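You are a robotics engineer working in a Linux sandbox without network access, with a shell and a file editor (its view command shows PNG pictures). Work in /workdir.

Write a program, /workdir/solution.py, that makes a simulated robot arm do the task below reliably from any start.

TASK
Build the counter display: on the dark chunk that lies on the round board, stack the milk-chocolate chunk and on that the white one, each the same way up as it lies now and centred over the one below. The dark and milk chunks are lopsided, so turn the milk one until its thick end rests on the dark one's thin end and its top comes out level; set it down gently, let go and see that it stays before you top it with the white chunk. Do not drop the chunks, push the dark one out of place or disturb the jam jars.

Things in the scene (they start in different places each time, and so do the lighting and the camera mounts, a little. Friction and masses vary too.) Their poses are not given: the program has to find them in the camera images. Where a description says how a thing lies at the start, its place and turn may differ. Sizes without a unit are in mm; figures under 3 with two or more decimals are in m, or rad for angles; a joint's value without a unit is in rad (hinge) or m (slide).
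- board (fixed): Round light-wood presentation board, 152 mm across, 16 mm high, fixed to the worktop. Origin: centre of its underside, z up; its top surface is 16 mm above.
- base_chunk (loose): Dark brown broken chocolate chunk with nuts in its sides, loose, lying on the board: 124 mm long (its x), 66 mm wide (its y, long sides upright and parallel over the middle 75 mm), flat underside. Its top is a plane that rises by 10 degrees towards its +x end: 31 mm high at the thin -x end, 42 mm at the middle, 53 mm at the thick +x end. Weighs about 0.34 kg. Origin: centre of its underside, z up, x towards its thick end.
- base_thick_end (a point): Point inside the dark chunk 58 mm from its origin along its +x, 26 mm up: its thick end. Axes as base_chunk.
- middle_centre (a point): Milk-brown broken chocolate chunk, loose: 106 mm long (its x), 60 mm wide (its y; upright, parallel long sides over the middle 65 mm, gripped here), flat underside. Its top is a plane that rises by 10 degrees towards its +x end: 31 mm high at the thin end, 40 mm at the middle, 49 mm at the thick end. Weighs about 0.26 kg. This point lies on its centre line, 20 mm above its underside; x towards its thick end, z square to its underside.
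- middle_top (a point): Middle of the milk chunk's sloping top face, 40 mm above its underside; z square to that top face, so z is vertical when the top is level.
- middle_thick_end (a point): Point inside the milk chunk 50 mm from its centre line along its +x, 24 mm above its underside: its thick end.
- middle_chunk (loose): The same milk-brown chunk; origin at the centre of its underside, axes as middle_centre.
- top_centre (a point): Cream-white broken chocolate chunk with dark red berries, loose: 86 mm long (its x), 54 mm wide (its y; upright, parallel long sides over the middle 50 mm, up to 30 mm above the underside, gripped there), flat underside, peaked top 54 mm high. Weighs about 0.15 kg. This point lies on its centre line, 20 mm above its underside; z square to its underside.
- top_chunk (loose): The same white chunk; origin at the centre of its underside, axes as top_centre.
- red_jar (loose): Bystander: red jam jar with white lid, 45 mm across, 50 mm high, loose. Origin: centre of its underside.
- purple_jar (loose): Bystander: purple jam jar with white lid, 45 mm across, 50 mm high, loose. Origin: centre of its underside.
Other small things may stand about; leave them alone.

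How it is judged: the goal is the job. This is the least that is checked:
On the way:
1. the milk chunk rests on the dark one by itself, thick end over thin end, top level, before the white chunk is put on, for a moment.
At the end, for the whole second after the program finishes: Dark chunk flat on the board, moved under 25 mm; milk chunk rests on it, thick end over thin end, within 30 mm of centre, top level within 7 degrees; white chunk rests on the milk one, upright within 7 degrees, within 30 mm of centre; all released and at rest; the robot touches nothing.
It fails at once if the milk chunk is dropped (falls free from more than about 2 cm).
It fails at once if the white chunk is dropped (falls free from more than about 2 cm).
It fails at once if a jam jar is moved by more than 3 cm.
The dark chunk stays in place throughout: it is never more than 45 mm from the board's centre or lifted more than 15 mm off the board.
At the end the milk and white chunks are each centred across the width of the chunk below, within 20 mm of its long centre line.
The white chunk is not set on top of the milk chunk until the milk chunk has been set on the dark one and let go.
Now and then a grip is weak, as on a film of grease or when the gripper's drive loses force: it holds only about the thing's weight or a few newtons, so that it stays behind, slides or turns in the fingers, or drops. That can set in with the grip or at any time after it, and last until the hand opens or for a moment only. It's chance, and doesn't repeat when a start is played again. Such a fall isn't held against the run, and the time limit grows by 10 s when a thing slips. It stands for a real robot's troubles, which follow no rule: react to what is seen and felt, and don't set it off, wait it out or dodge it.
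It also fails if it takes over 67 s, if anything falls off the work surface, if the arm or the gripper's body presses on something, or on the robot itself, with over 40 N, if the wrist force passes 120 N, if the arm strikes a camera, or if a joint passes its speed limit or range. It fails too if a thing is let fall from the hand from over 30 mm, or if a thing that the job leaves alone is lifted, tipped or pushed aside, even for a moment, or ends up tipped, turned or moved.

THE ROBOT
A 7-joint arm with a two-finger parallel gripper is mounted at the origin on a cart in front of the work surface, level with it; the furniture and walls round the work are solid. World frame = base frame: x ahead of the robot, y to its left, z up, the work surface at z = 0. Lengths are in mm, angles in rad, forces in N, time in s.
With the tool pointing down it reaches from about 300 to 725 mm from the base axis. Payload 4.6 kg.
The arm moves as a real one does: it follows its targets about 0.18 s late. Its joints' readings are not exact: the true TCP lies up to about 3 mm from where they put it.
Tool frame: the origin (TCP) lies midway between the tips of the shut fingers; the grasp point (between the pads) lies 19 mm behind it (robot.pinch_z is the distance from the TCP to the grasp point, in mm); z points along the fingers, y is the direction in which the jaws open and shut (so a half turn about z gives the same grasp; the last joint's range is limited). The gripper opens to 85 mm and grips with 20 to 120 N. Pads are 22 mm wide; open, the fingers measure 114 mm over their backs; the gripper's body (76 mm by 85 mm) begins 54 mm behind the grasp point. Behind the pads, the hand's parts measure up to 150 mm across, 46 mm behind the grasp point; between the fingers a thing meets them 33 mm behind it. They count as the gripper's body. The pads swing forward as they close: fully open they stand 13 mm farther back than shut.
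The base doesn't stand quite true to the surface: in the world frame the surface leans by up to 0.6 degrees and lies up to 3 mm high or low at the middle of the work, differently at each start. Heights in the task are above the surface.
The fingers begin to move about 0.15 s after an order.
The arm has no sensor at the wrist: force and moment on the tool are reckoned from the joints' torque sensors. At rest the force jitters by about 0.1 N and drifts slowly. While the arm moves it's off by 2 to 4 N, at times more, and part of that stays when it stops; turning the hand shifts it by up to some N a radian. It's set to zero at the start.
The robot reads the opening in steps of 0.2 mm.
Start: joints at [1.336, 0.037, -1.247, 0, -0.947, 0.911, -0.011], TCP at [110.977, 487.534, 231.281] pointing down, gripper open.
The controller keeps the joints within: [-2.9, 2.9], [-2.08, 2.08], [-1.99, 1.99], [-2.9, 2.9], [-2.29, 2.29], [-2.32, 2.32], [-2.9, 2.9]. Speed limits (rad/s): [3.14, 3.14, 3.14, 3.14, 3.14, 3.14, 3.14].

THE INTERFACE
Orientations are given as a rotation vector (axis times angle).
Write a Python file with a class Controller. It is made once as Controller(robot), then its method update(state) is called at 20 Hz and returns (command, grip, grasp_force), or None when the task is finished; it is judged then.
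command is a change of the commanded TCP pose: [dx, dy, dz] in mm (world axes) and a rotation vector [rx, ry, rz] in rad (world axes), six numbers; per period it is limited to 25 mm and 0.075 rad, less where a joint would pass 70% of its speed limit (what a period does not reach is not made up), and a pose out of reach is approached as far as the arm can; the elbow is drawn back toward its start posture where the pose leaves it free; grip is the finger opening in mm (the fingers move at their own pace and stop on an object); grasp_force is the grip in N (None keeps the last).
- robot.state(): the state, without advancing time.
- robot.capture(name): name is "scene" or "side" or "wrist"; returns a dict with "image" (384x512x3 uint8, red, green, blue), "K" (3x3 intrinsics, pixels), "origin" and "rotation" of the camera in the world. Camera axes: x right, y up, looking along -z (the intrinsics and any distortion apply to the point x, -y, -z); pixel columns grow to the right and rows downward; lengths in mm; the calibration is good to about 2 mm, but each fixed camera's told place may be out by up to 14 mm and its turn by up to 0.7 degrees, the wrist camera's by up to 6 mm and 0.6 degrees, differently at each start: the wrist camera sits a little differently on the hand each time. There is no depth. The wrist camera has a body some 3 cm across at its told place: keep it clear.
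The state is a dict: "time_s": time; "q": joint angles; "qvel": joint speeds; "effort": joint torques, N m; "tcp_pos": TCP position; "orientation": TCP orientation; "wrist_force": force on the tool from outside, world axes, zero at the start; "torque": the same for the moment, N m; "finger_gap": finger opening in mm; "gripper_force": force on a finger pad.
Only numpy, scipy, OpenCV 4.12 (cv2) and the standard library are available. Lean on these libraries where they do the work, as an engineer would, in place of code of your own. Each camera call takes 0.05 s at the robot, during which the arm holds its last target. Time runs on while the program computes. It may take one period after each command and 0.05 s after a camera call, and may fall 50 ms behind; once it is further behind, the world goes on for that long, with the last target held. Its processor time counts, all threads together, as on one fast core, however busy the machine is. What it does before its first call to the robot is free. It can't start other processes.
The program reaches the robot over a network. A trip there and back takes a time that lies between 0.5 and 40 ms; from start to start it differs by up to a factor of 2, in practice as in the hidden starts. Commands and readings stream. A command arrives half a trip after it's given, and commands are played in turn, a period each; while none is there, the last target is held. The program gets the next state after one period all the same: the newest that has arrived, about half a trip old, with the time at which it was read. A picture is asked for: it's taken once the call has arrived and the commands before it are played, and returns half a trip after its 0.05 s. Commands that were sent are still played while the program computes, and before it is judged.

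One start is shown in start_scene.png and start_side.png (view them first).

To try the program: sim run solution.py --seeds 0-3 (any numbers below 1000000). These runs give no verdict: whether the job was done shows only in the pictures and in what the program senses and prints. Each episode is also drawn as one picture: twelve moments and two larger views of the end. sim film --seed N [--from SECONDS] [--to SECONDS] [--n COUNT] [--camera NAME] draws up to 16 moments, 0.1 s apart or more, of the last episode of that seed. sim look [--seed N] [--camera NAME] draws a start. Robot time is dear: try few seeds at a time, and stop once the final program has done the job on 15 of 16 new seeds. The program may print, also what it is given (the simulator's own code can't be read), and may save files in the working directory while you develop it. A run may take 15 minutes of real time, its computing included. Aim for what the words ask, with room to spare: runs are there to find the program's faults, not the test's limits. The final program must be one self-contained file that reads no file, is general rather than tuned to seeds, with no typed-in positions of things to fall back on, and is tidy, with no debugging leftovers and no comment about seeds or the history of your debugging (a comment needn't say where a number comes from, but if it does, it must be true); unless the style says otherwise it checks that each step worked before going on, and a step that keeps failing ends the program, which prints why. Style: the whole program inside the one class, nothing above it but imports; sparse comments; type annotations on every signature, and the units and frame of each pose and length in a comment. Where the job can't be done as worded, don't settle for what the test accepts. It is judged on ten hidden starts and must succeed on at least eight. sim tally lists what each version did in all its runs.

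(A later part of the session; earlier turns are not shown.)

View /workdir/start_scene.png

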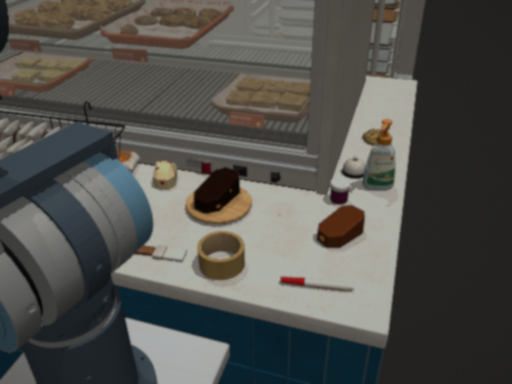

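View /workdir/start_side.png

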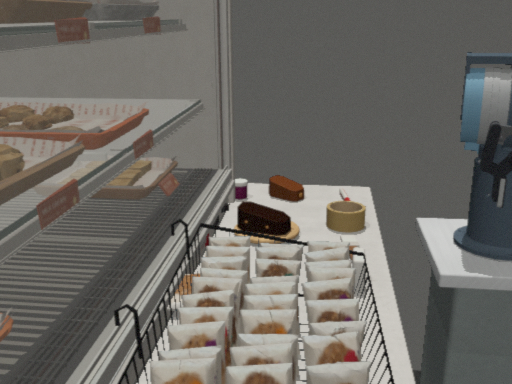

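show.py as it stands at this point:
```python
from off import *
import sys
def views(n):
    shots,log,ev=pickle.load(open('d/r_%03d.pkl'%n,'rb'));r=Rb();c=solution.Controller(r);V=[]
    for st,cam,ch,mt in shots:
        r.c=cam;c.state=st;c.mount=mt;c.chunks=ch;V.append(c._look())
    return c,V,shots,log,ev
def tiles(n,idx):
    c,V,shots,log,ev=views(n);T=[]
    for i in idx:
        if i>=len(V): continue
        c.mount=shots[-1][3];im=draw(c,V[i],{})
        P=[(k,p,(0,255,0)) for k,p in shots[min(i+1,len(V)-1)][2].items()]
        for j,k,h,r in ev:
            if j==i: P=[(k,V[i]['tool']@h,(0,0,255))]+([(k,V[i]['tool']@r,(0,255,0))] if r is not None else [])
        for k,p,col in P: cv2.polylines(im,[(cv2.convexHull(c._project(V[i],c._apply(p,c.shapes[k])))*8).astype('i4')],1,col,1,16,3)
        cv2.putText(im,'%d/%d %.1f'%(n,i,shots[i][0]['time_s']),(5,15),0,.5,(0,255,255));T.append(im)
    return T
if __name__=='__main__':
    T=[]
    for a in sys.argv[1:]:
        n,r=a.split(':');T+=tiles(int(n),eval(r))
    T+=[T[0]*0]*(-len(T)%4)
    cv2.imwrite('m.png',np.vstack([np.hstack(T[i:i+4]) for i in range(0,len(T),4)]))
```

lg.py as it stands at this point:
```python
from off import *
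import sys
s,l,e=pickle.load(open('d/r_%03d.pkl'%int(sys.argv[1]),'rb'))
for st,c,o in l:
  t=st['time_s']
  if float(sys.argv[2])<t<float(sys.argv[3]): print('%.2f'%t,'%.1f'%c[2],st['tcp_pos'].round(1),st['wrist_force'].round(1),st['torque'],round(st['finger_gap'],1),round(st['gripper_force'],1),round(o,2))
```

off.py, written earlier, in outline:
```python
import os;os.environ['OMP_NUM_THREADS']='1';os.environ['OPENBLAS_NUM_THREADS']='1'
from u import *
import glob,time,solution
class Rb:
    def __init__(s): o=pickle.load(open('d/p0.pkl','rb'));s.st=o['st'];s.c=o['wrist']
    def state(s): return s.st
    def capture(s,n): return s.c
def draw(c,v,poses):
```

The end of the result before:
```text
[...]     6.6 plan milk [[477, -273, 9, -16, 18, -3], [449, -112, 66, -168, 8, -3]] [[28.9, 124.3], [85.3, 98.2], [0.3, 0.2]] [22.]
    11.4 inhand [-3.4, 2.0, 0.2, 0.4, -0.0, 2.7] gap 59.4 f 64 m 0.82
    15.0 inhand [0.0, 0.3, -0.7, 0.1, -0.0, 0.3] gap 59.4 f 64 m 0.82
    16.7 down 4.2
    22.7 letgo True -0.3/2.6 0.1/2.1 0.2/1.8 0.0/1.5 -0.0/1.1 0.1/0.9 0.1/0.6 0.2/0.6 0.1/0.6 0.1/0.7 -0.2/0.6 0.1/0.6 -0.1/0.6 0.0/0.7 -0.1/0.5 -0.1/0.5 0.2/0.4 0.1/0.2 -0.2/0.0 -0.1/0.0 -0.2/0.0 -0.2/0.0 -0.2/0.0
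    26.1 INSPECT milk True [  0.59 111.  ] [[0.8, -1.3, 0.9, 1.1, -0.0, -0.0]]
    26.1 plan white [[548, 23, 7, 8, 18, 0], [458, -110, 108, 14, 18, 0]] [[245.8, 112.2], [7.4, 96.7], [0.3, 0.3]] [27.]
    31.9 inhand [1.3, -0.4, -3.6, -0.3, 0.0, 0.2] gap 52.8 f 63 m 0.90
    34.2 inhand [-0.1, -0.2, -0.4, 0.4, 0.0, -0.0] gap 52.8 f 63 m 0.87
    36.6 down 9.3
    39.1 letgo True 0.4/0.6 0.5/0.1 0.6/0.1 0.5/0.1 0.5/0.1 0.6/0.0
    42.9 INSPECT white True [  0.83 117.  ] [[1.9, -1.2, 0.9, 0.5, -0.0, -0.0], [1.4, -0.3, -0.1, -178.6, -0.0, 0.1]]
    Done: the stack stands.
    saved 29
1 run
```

```bash
cd /workdir; sim film --seed 8 --from 23.2 --to 24.4 --n 8 --camera scene; sim film --seed 8 --from 23.2 --to 24.4 --n 8 --camera wrist; ls -t pics | head -3; python3 -c "
import cv2,glob,os,numpy as np
f=sorted(glob.glob('pics/part*_8.png'),key=os.path.getmtime)[-2:];cv2.imwrite('m2.png',cv2.resize(np.vstack([cv2.imread(x) for x in f]),None,fx=1.5,fy=1.5))"; python3 show.py '25:[4,5,6,31,32,33,34,35,36,37,38,40]'
```

View /workdir/m2.png

View /workdir/m.png

```text
picture: /workdir/pics/part_9_8.png
picture: /workdir/pics/part_10_8.png
part_10_8.png
part_9_8.png
film_34_25.png
```

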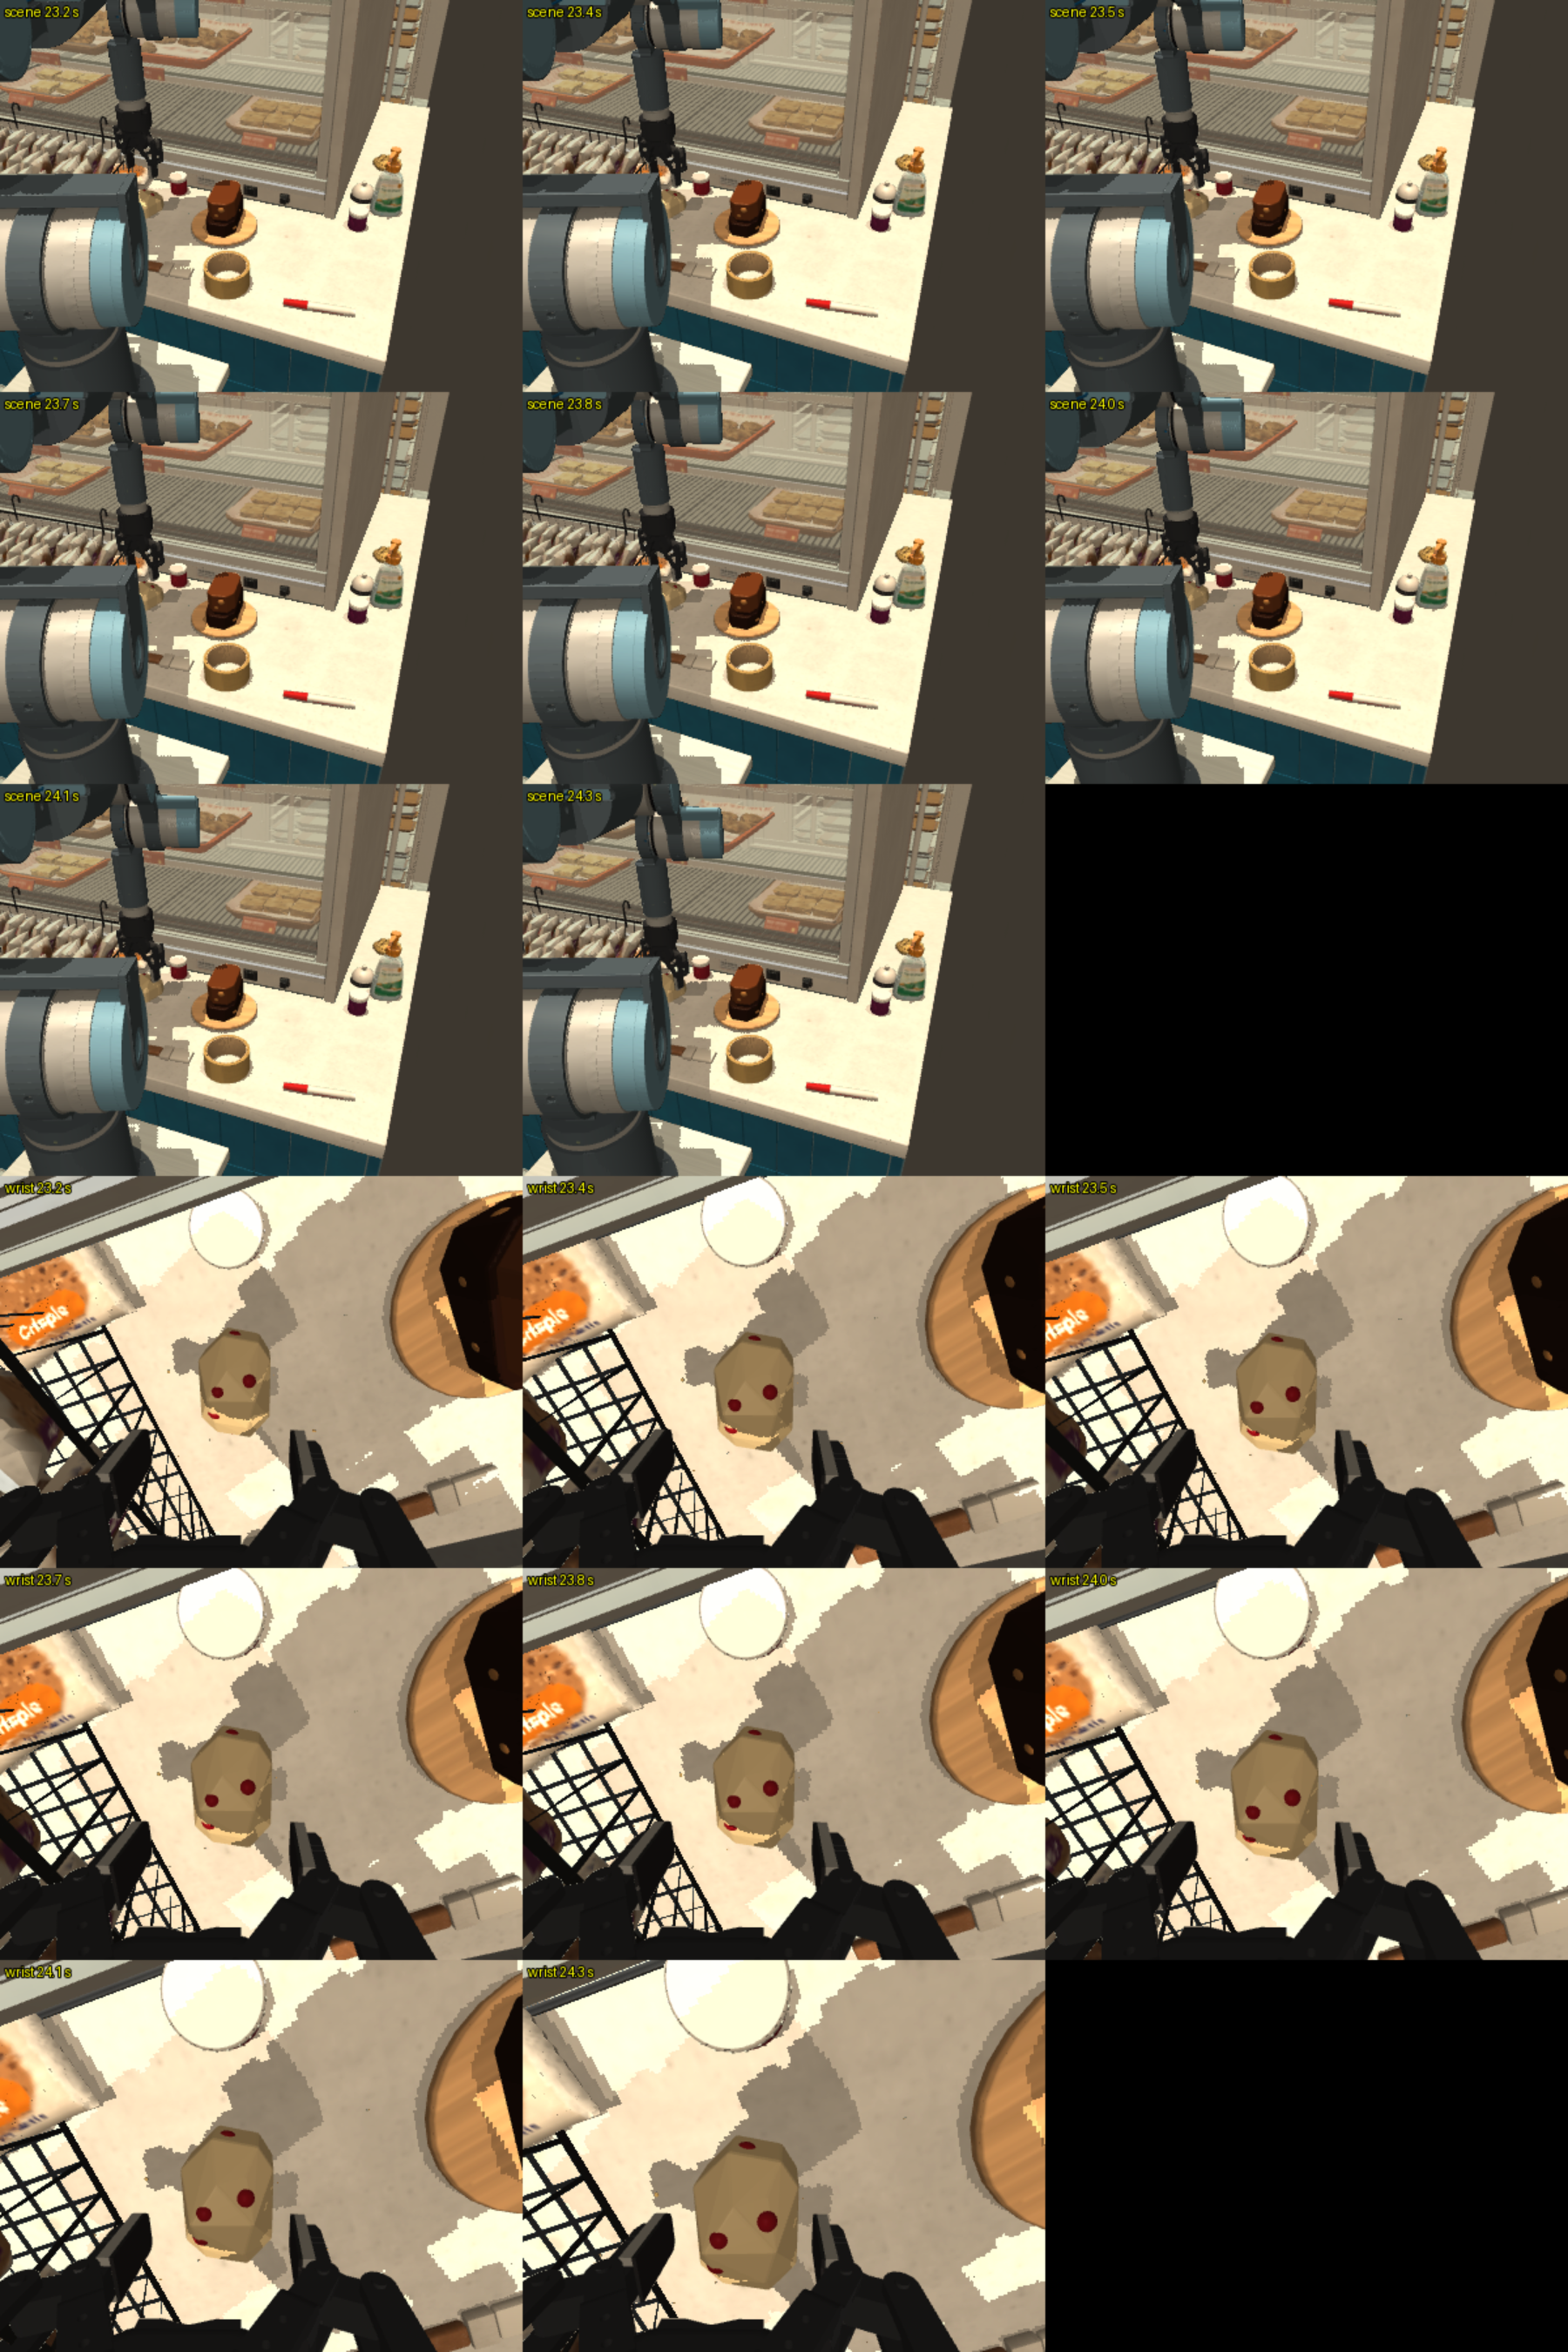

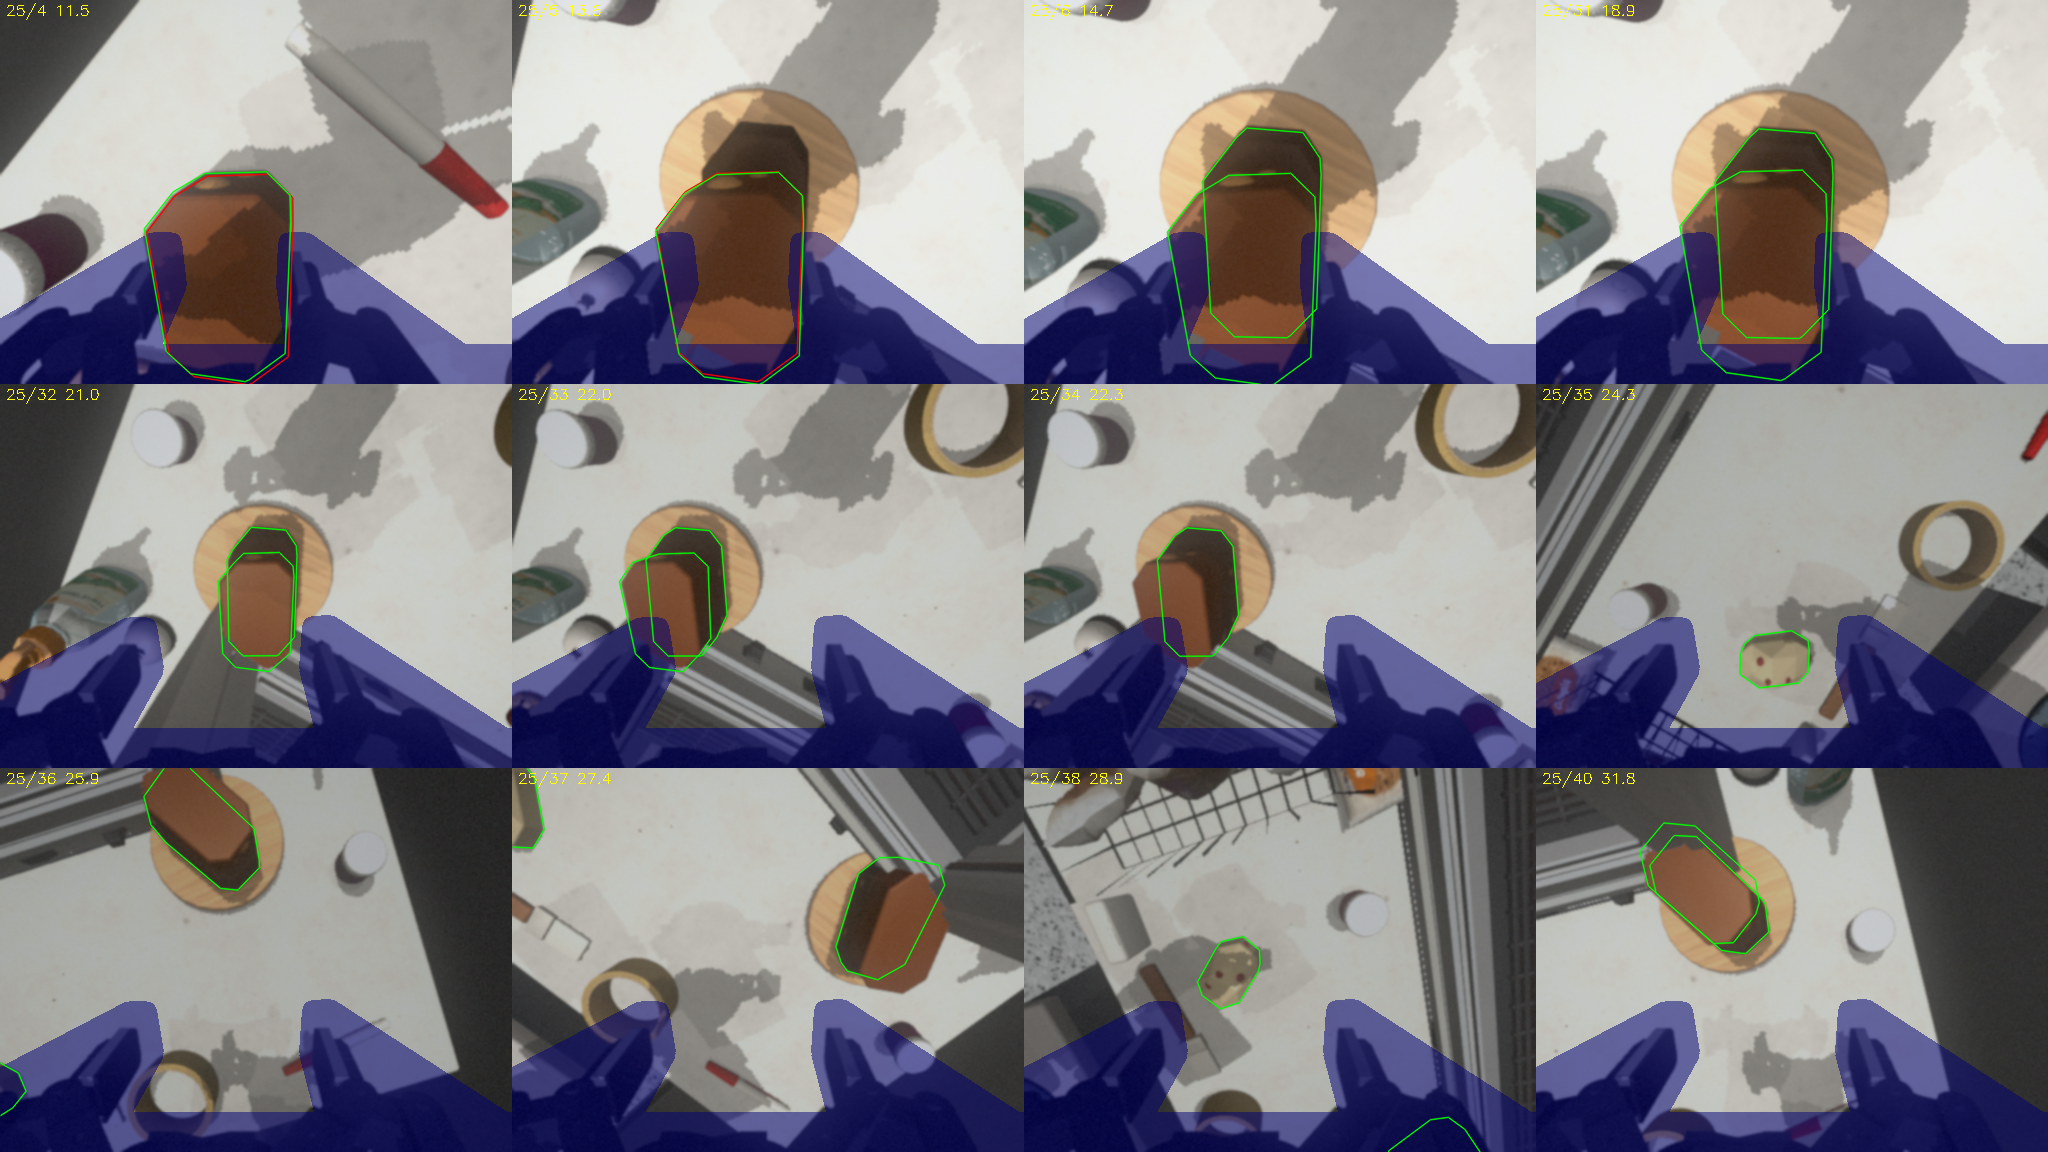

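```bash
cd /workdir; python3 lg.py 25 14.1 15.3; python3 -c "
from off import *
f,c,l=pickle.load(open('d/p1.pkl','rb'))
f2,c2,l=pickle.load(open('d/s_3.pkl','rb'))
cams=[c[0][1],c[1][1],c[7][1],c[12][1],c2[0][1],c2[3][1]]
s=f[1];R=Rot.from_rotvec(s['rotation']).as_matrix()*[1,-1,-1];T=[]
for cam in cams:
  im=cv2.resize((255*(cam['image'][...,::-1]/255)**.6).astype('u1'),None,fx=1.3,fy=1.3)
  for y,col in ((260,(0,0,255)),(280,(0,255,0)),(300,(255,0,0))):
    P=[]
    for u in [(190,225),(351,252)]:
      d=R@np.linalg.solve(s['K'],[*u,1]);P.append(s['origin']+d*(y-s['origin'][1])/d[1])
    if cam is cams[0]:print(P)
    a=(proj(cam,P)*1.3).astype(int);cv2.line(im,tuple(a[0]),tuple(a[1]),col)
  T.append(im)
cv2.imwrite('m.png',np.vstack([np.hstack(T[:3]),np.hstack(T[3:])]))"
```

View /workdir/m.png

```text
14.14 69.0 [ 591.2 -202.3   80.1] [-3.8  1.5 -3. ] [-0.    0.    0.09] 60.0 64.1 0.0
14.19 68.5 [ 591.2 -202.3   77.5] [-3.3  2.  -4.1] [-0.03  0.09  0.12] 60.0 64.1 0.0
14.24 68.4 [ 591.2 -202.3   75. ] [-3.3  1.8 -4.1] [-0.03  0.05  0.12] 60.0 64.1 0.0
14.29 68.4 [ 591.2 -202.3   72.9] [-2.8  1.7 -4.4] [-0.01  0.12  0.13] 60.0 64.1 0.0
14.34 68.4 [ 591.2 -202.3   71.3] [-2.3  2.  -4.9] [-0.01  0.18  0.13] 60.0 64.1 0.0
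14.39 68.4 [ 591.3 -202.3   70.2] [-2.6  1.6 -4.7] [0.   0.14 0.09] 60.0 64.1 0.0
14.44 68.1 [ 591.3 -202.3   69.5] [-2.5  1.1 -4.2] [0.01 0.13 0.07] 60.0 64.1 0.0
14.49 67.7 [ 591.4 -202.3   69.2] [-2.6  1.1 -4.1] [0.01 0.12 0.05] 60.0 64.1 0.0
14.54 67.4 [ 591.4 -202.3   69. ] [-2.6  1.1 -4.2] [0.01 0.11 0.06] 60.0 64.1 0.0
14.59 67.0 [ 591.6 -202.4   68.9] [-2.2  1.2 -2.7] [0.01 0.04 0.07] 59.4 32.1 0.0
14.64 68.8 [ 591.7 -202.4   68.8] [-3.8  0.6  1.1] [-0.02  0.29  0.05] 59.4 32.1 0.0
14.69 68.8 [ 591.7 -202.5   68.7] [-3.7  0.8  2. ] [0.06 0.25 0.06] 59.4 32.3 59.54
14.83 68.7 [ 591.8 -202.5   68.4] [-3.8  1.5  2. ] [0.2  0.19 0.08] 59.6 32.6 59.58
14.88 68.7 [ 591.8 -202.5   68.4] [-3.4  1.8  1.9] [0.22 0.18 0.09] 59.6 32.6 59.62
14.93 68.7 [ 591.8 -202.5   68.4] [-3.3  2.   1.6] [0.25 0.16 0.08] 59.6 32.6 59.66
14.98 68.6 [ 591.8 -202.5   68.4] [-3.1  1.8  1.4] [0.21 0.07 0.06] 59.4 32.6 59.7
15.03 68.6 [ 591.7 -202.6   68.4] [-2.3  1.1  0.2] [ 0.06 -0.01  0.07] 59.4 32.5 59.74
15.08 68.5 [ 591.5 -202.6   68.4] [-2.4  1.2 -1.3] [-0.02  0.02  0.09] 59.4 32.3 59.78
15.13 68.5 [ 591.4 -202.6   68.4] [-2.6  1.1 -2.1] [-0.01  0.04  0.1 ] 59.4 32.2 59.82
15.18 68.5 [ 591.3 -202.5   68.4] [-2.4  1.3 -2.9] [-0.01  0.08  0.08] 59.4 32.0 59.86
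15.23 68.4 [ 591.2 -202.5   68.4] [-2.4  1.2 -3.5] [-0.    0.1   0.09] 59.4 32.0 59.9
15.28 68.4 [ 591.2 -202.5   68.4] [-2.2  1.3 -3.7] [0.   0.12 0.09] 59.4 32.0 59.94
[array([596.82, 260.  , 107.05]), array([304.78, 260.  ,  67.8 ])]
[array([591.66, 280.  , 114.98]), array([306.  , 280.  ,  76.59])]
[array([586.49, 300.  , 122.91]), array([307.22, 300.  ,  85.39])]
```

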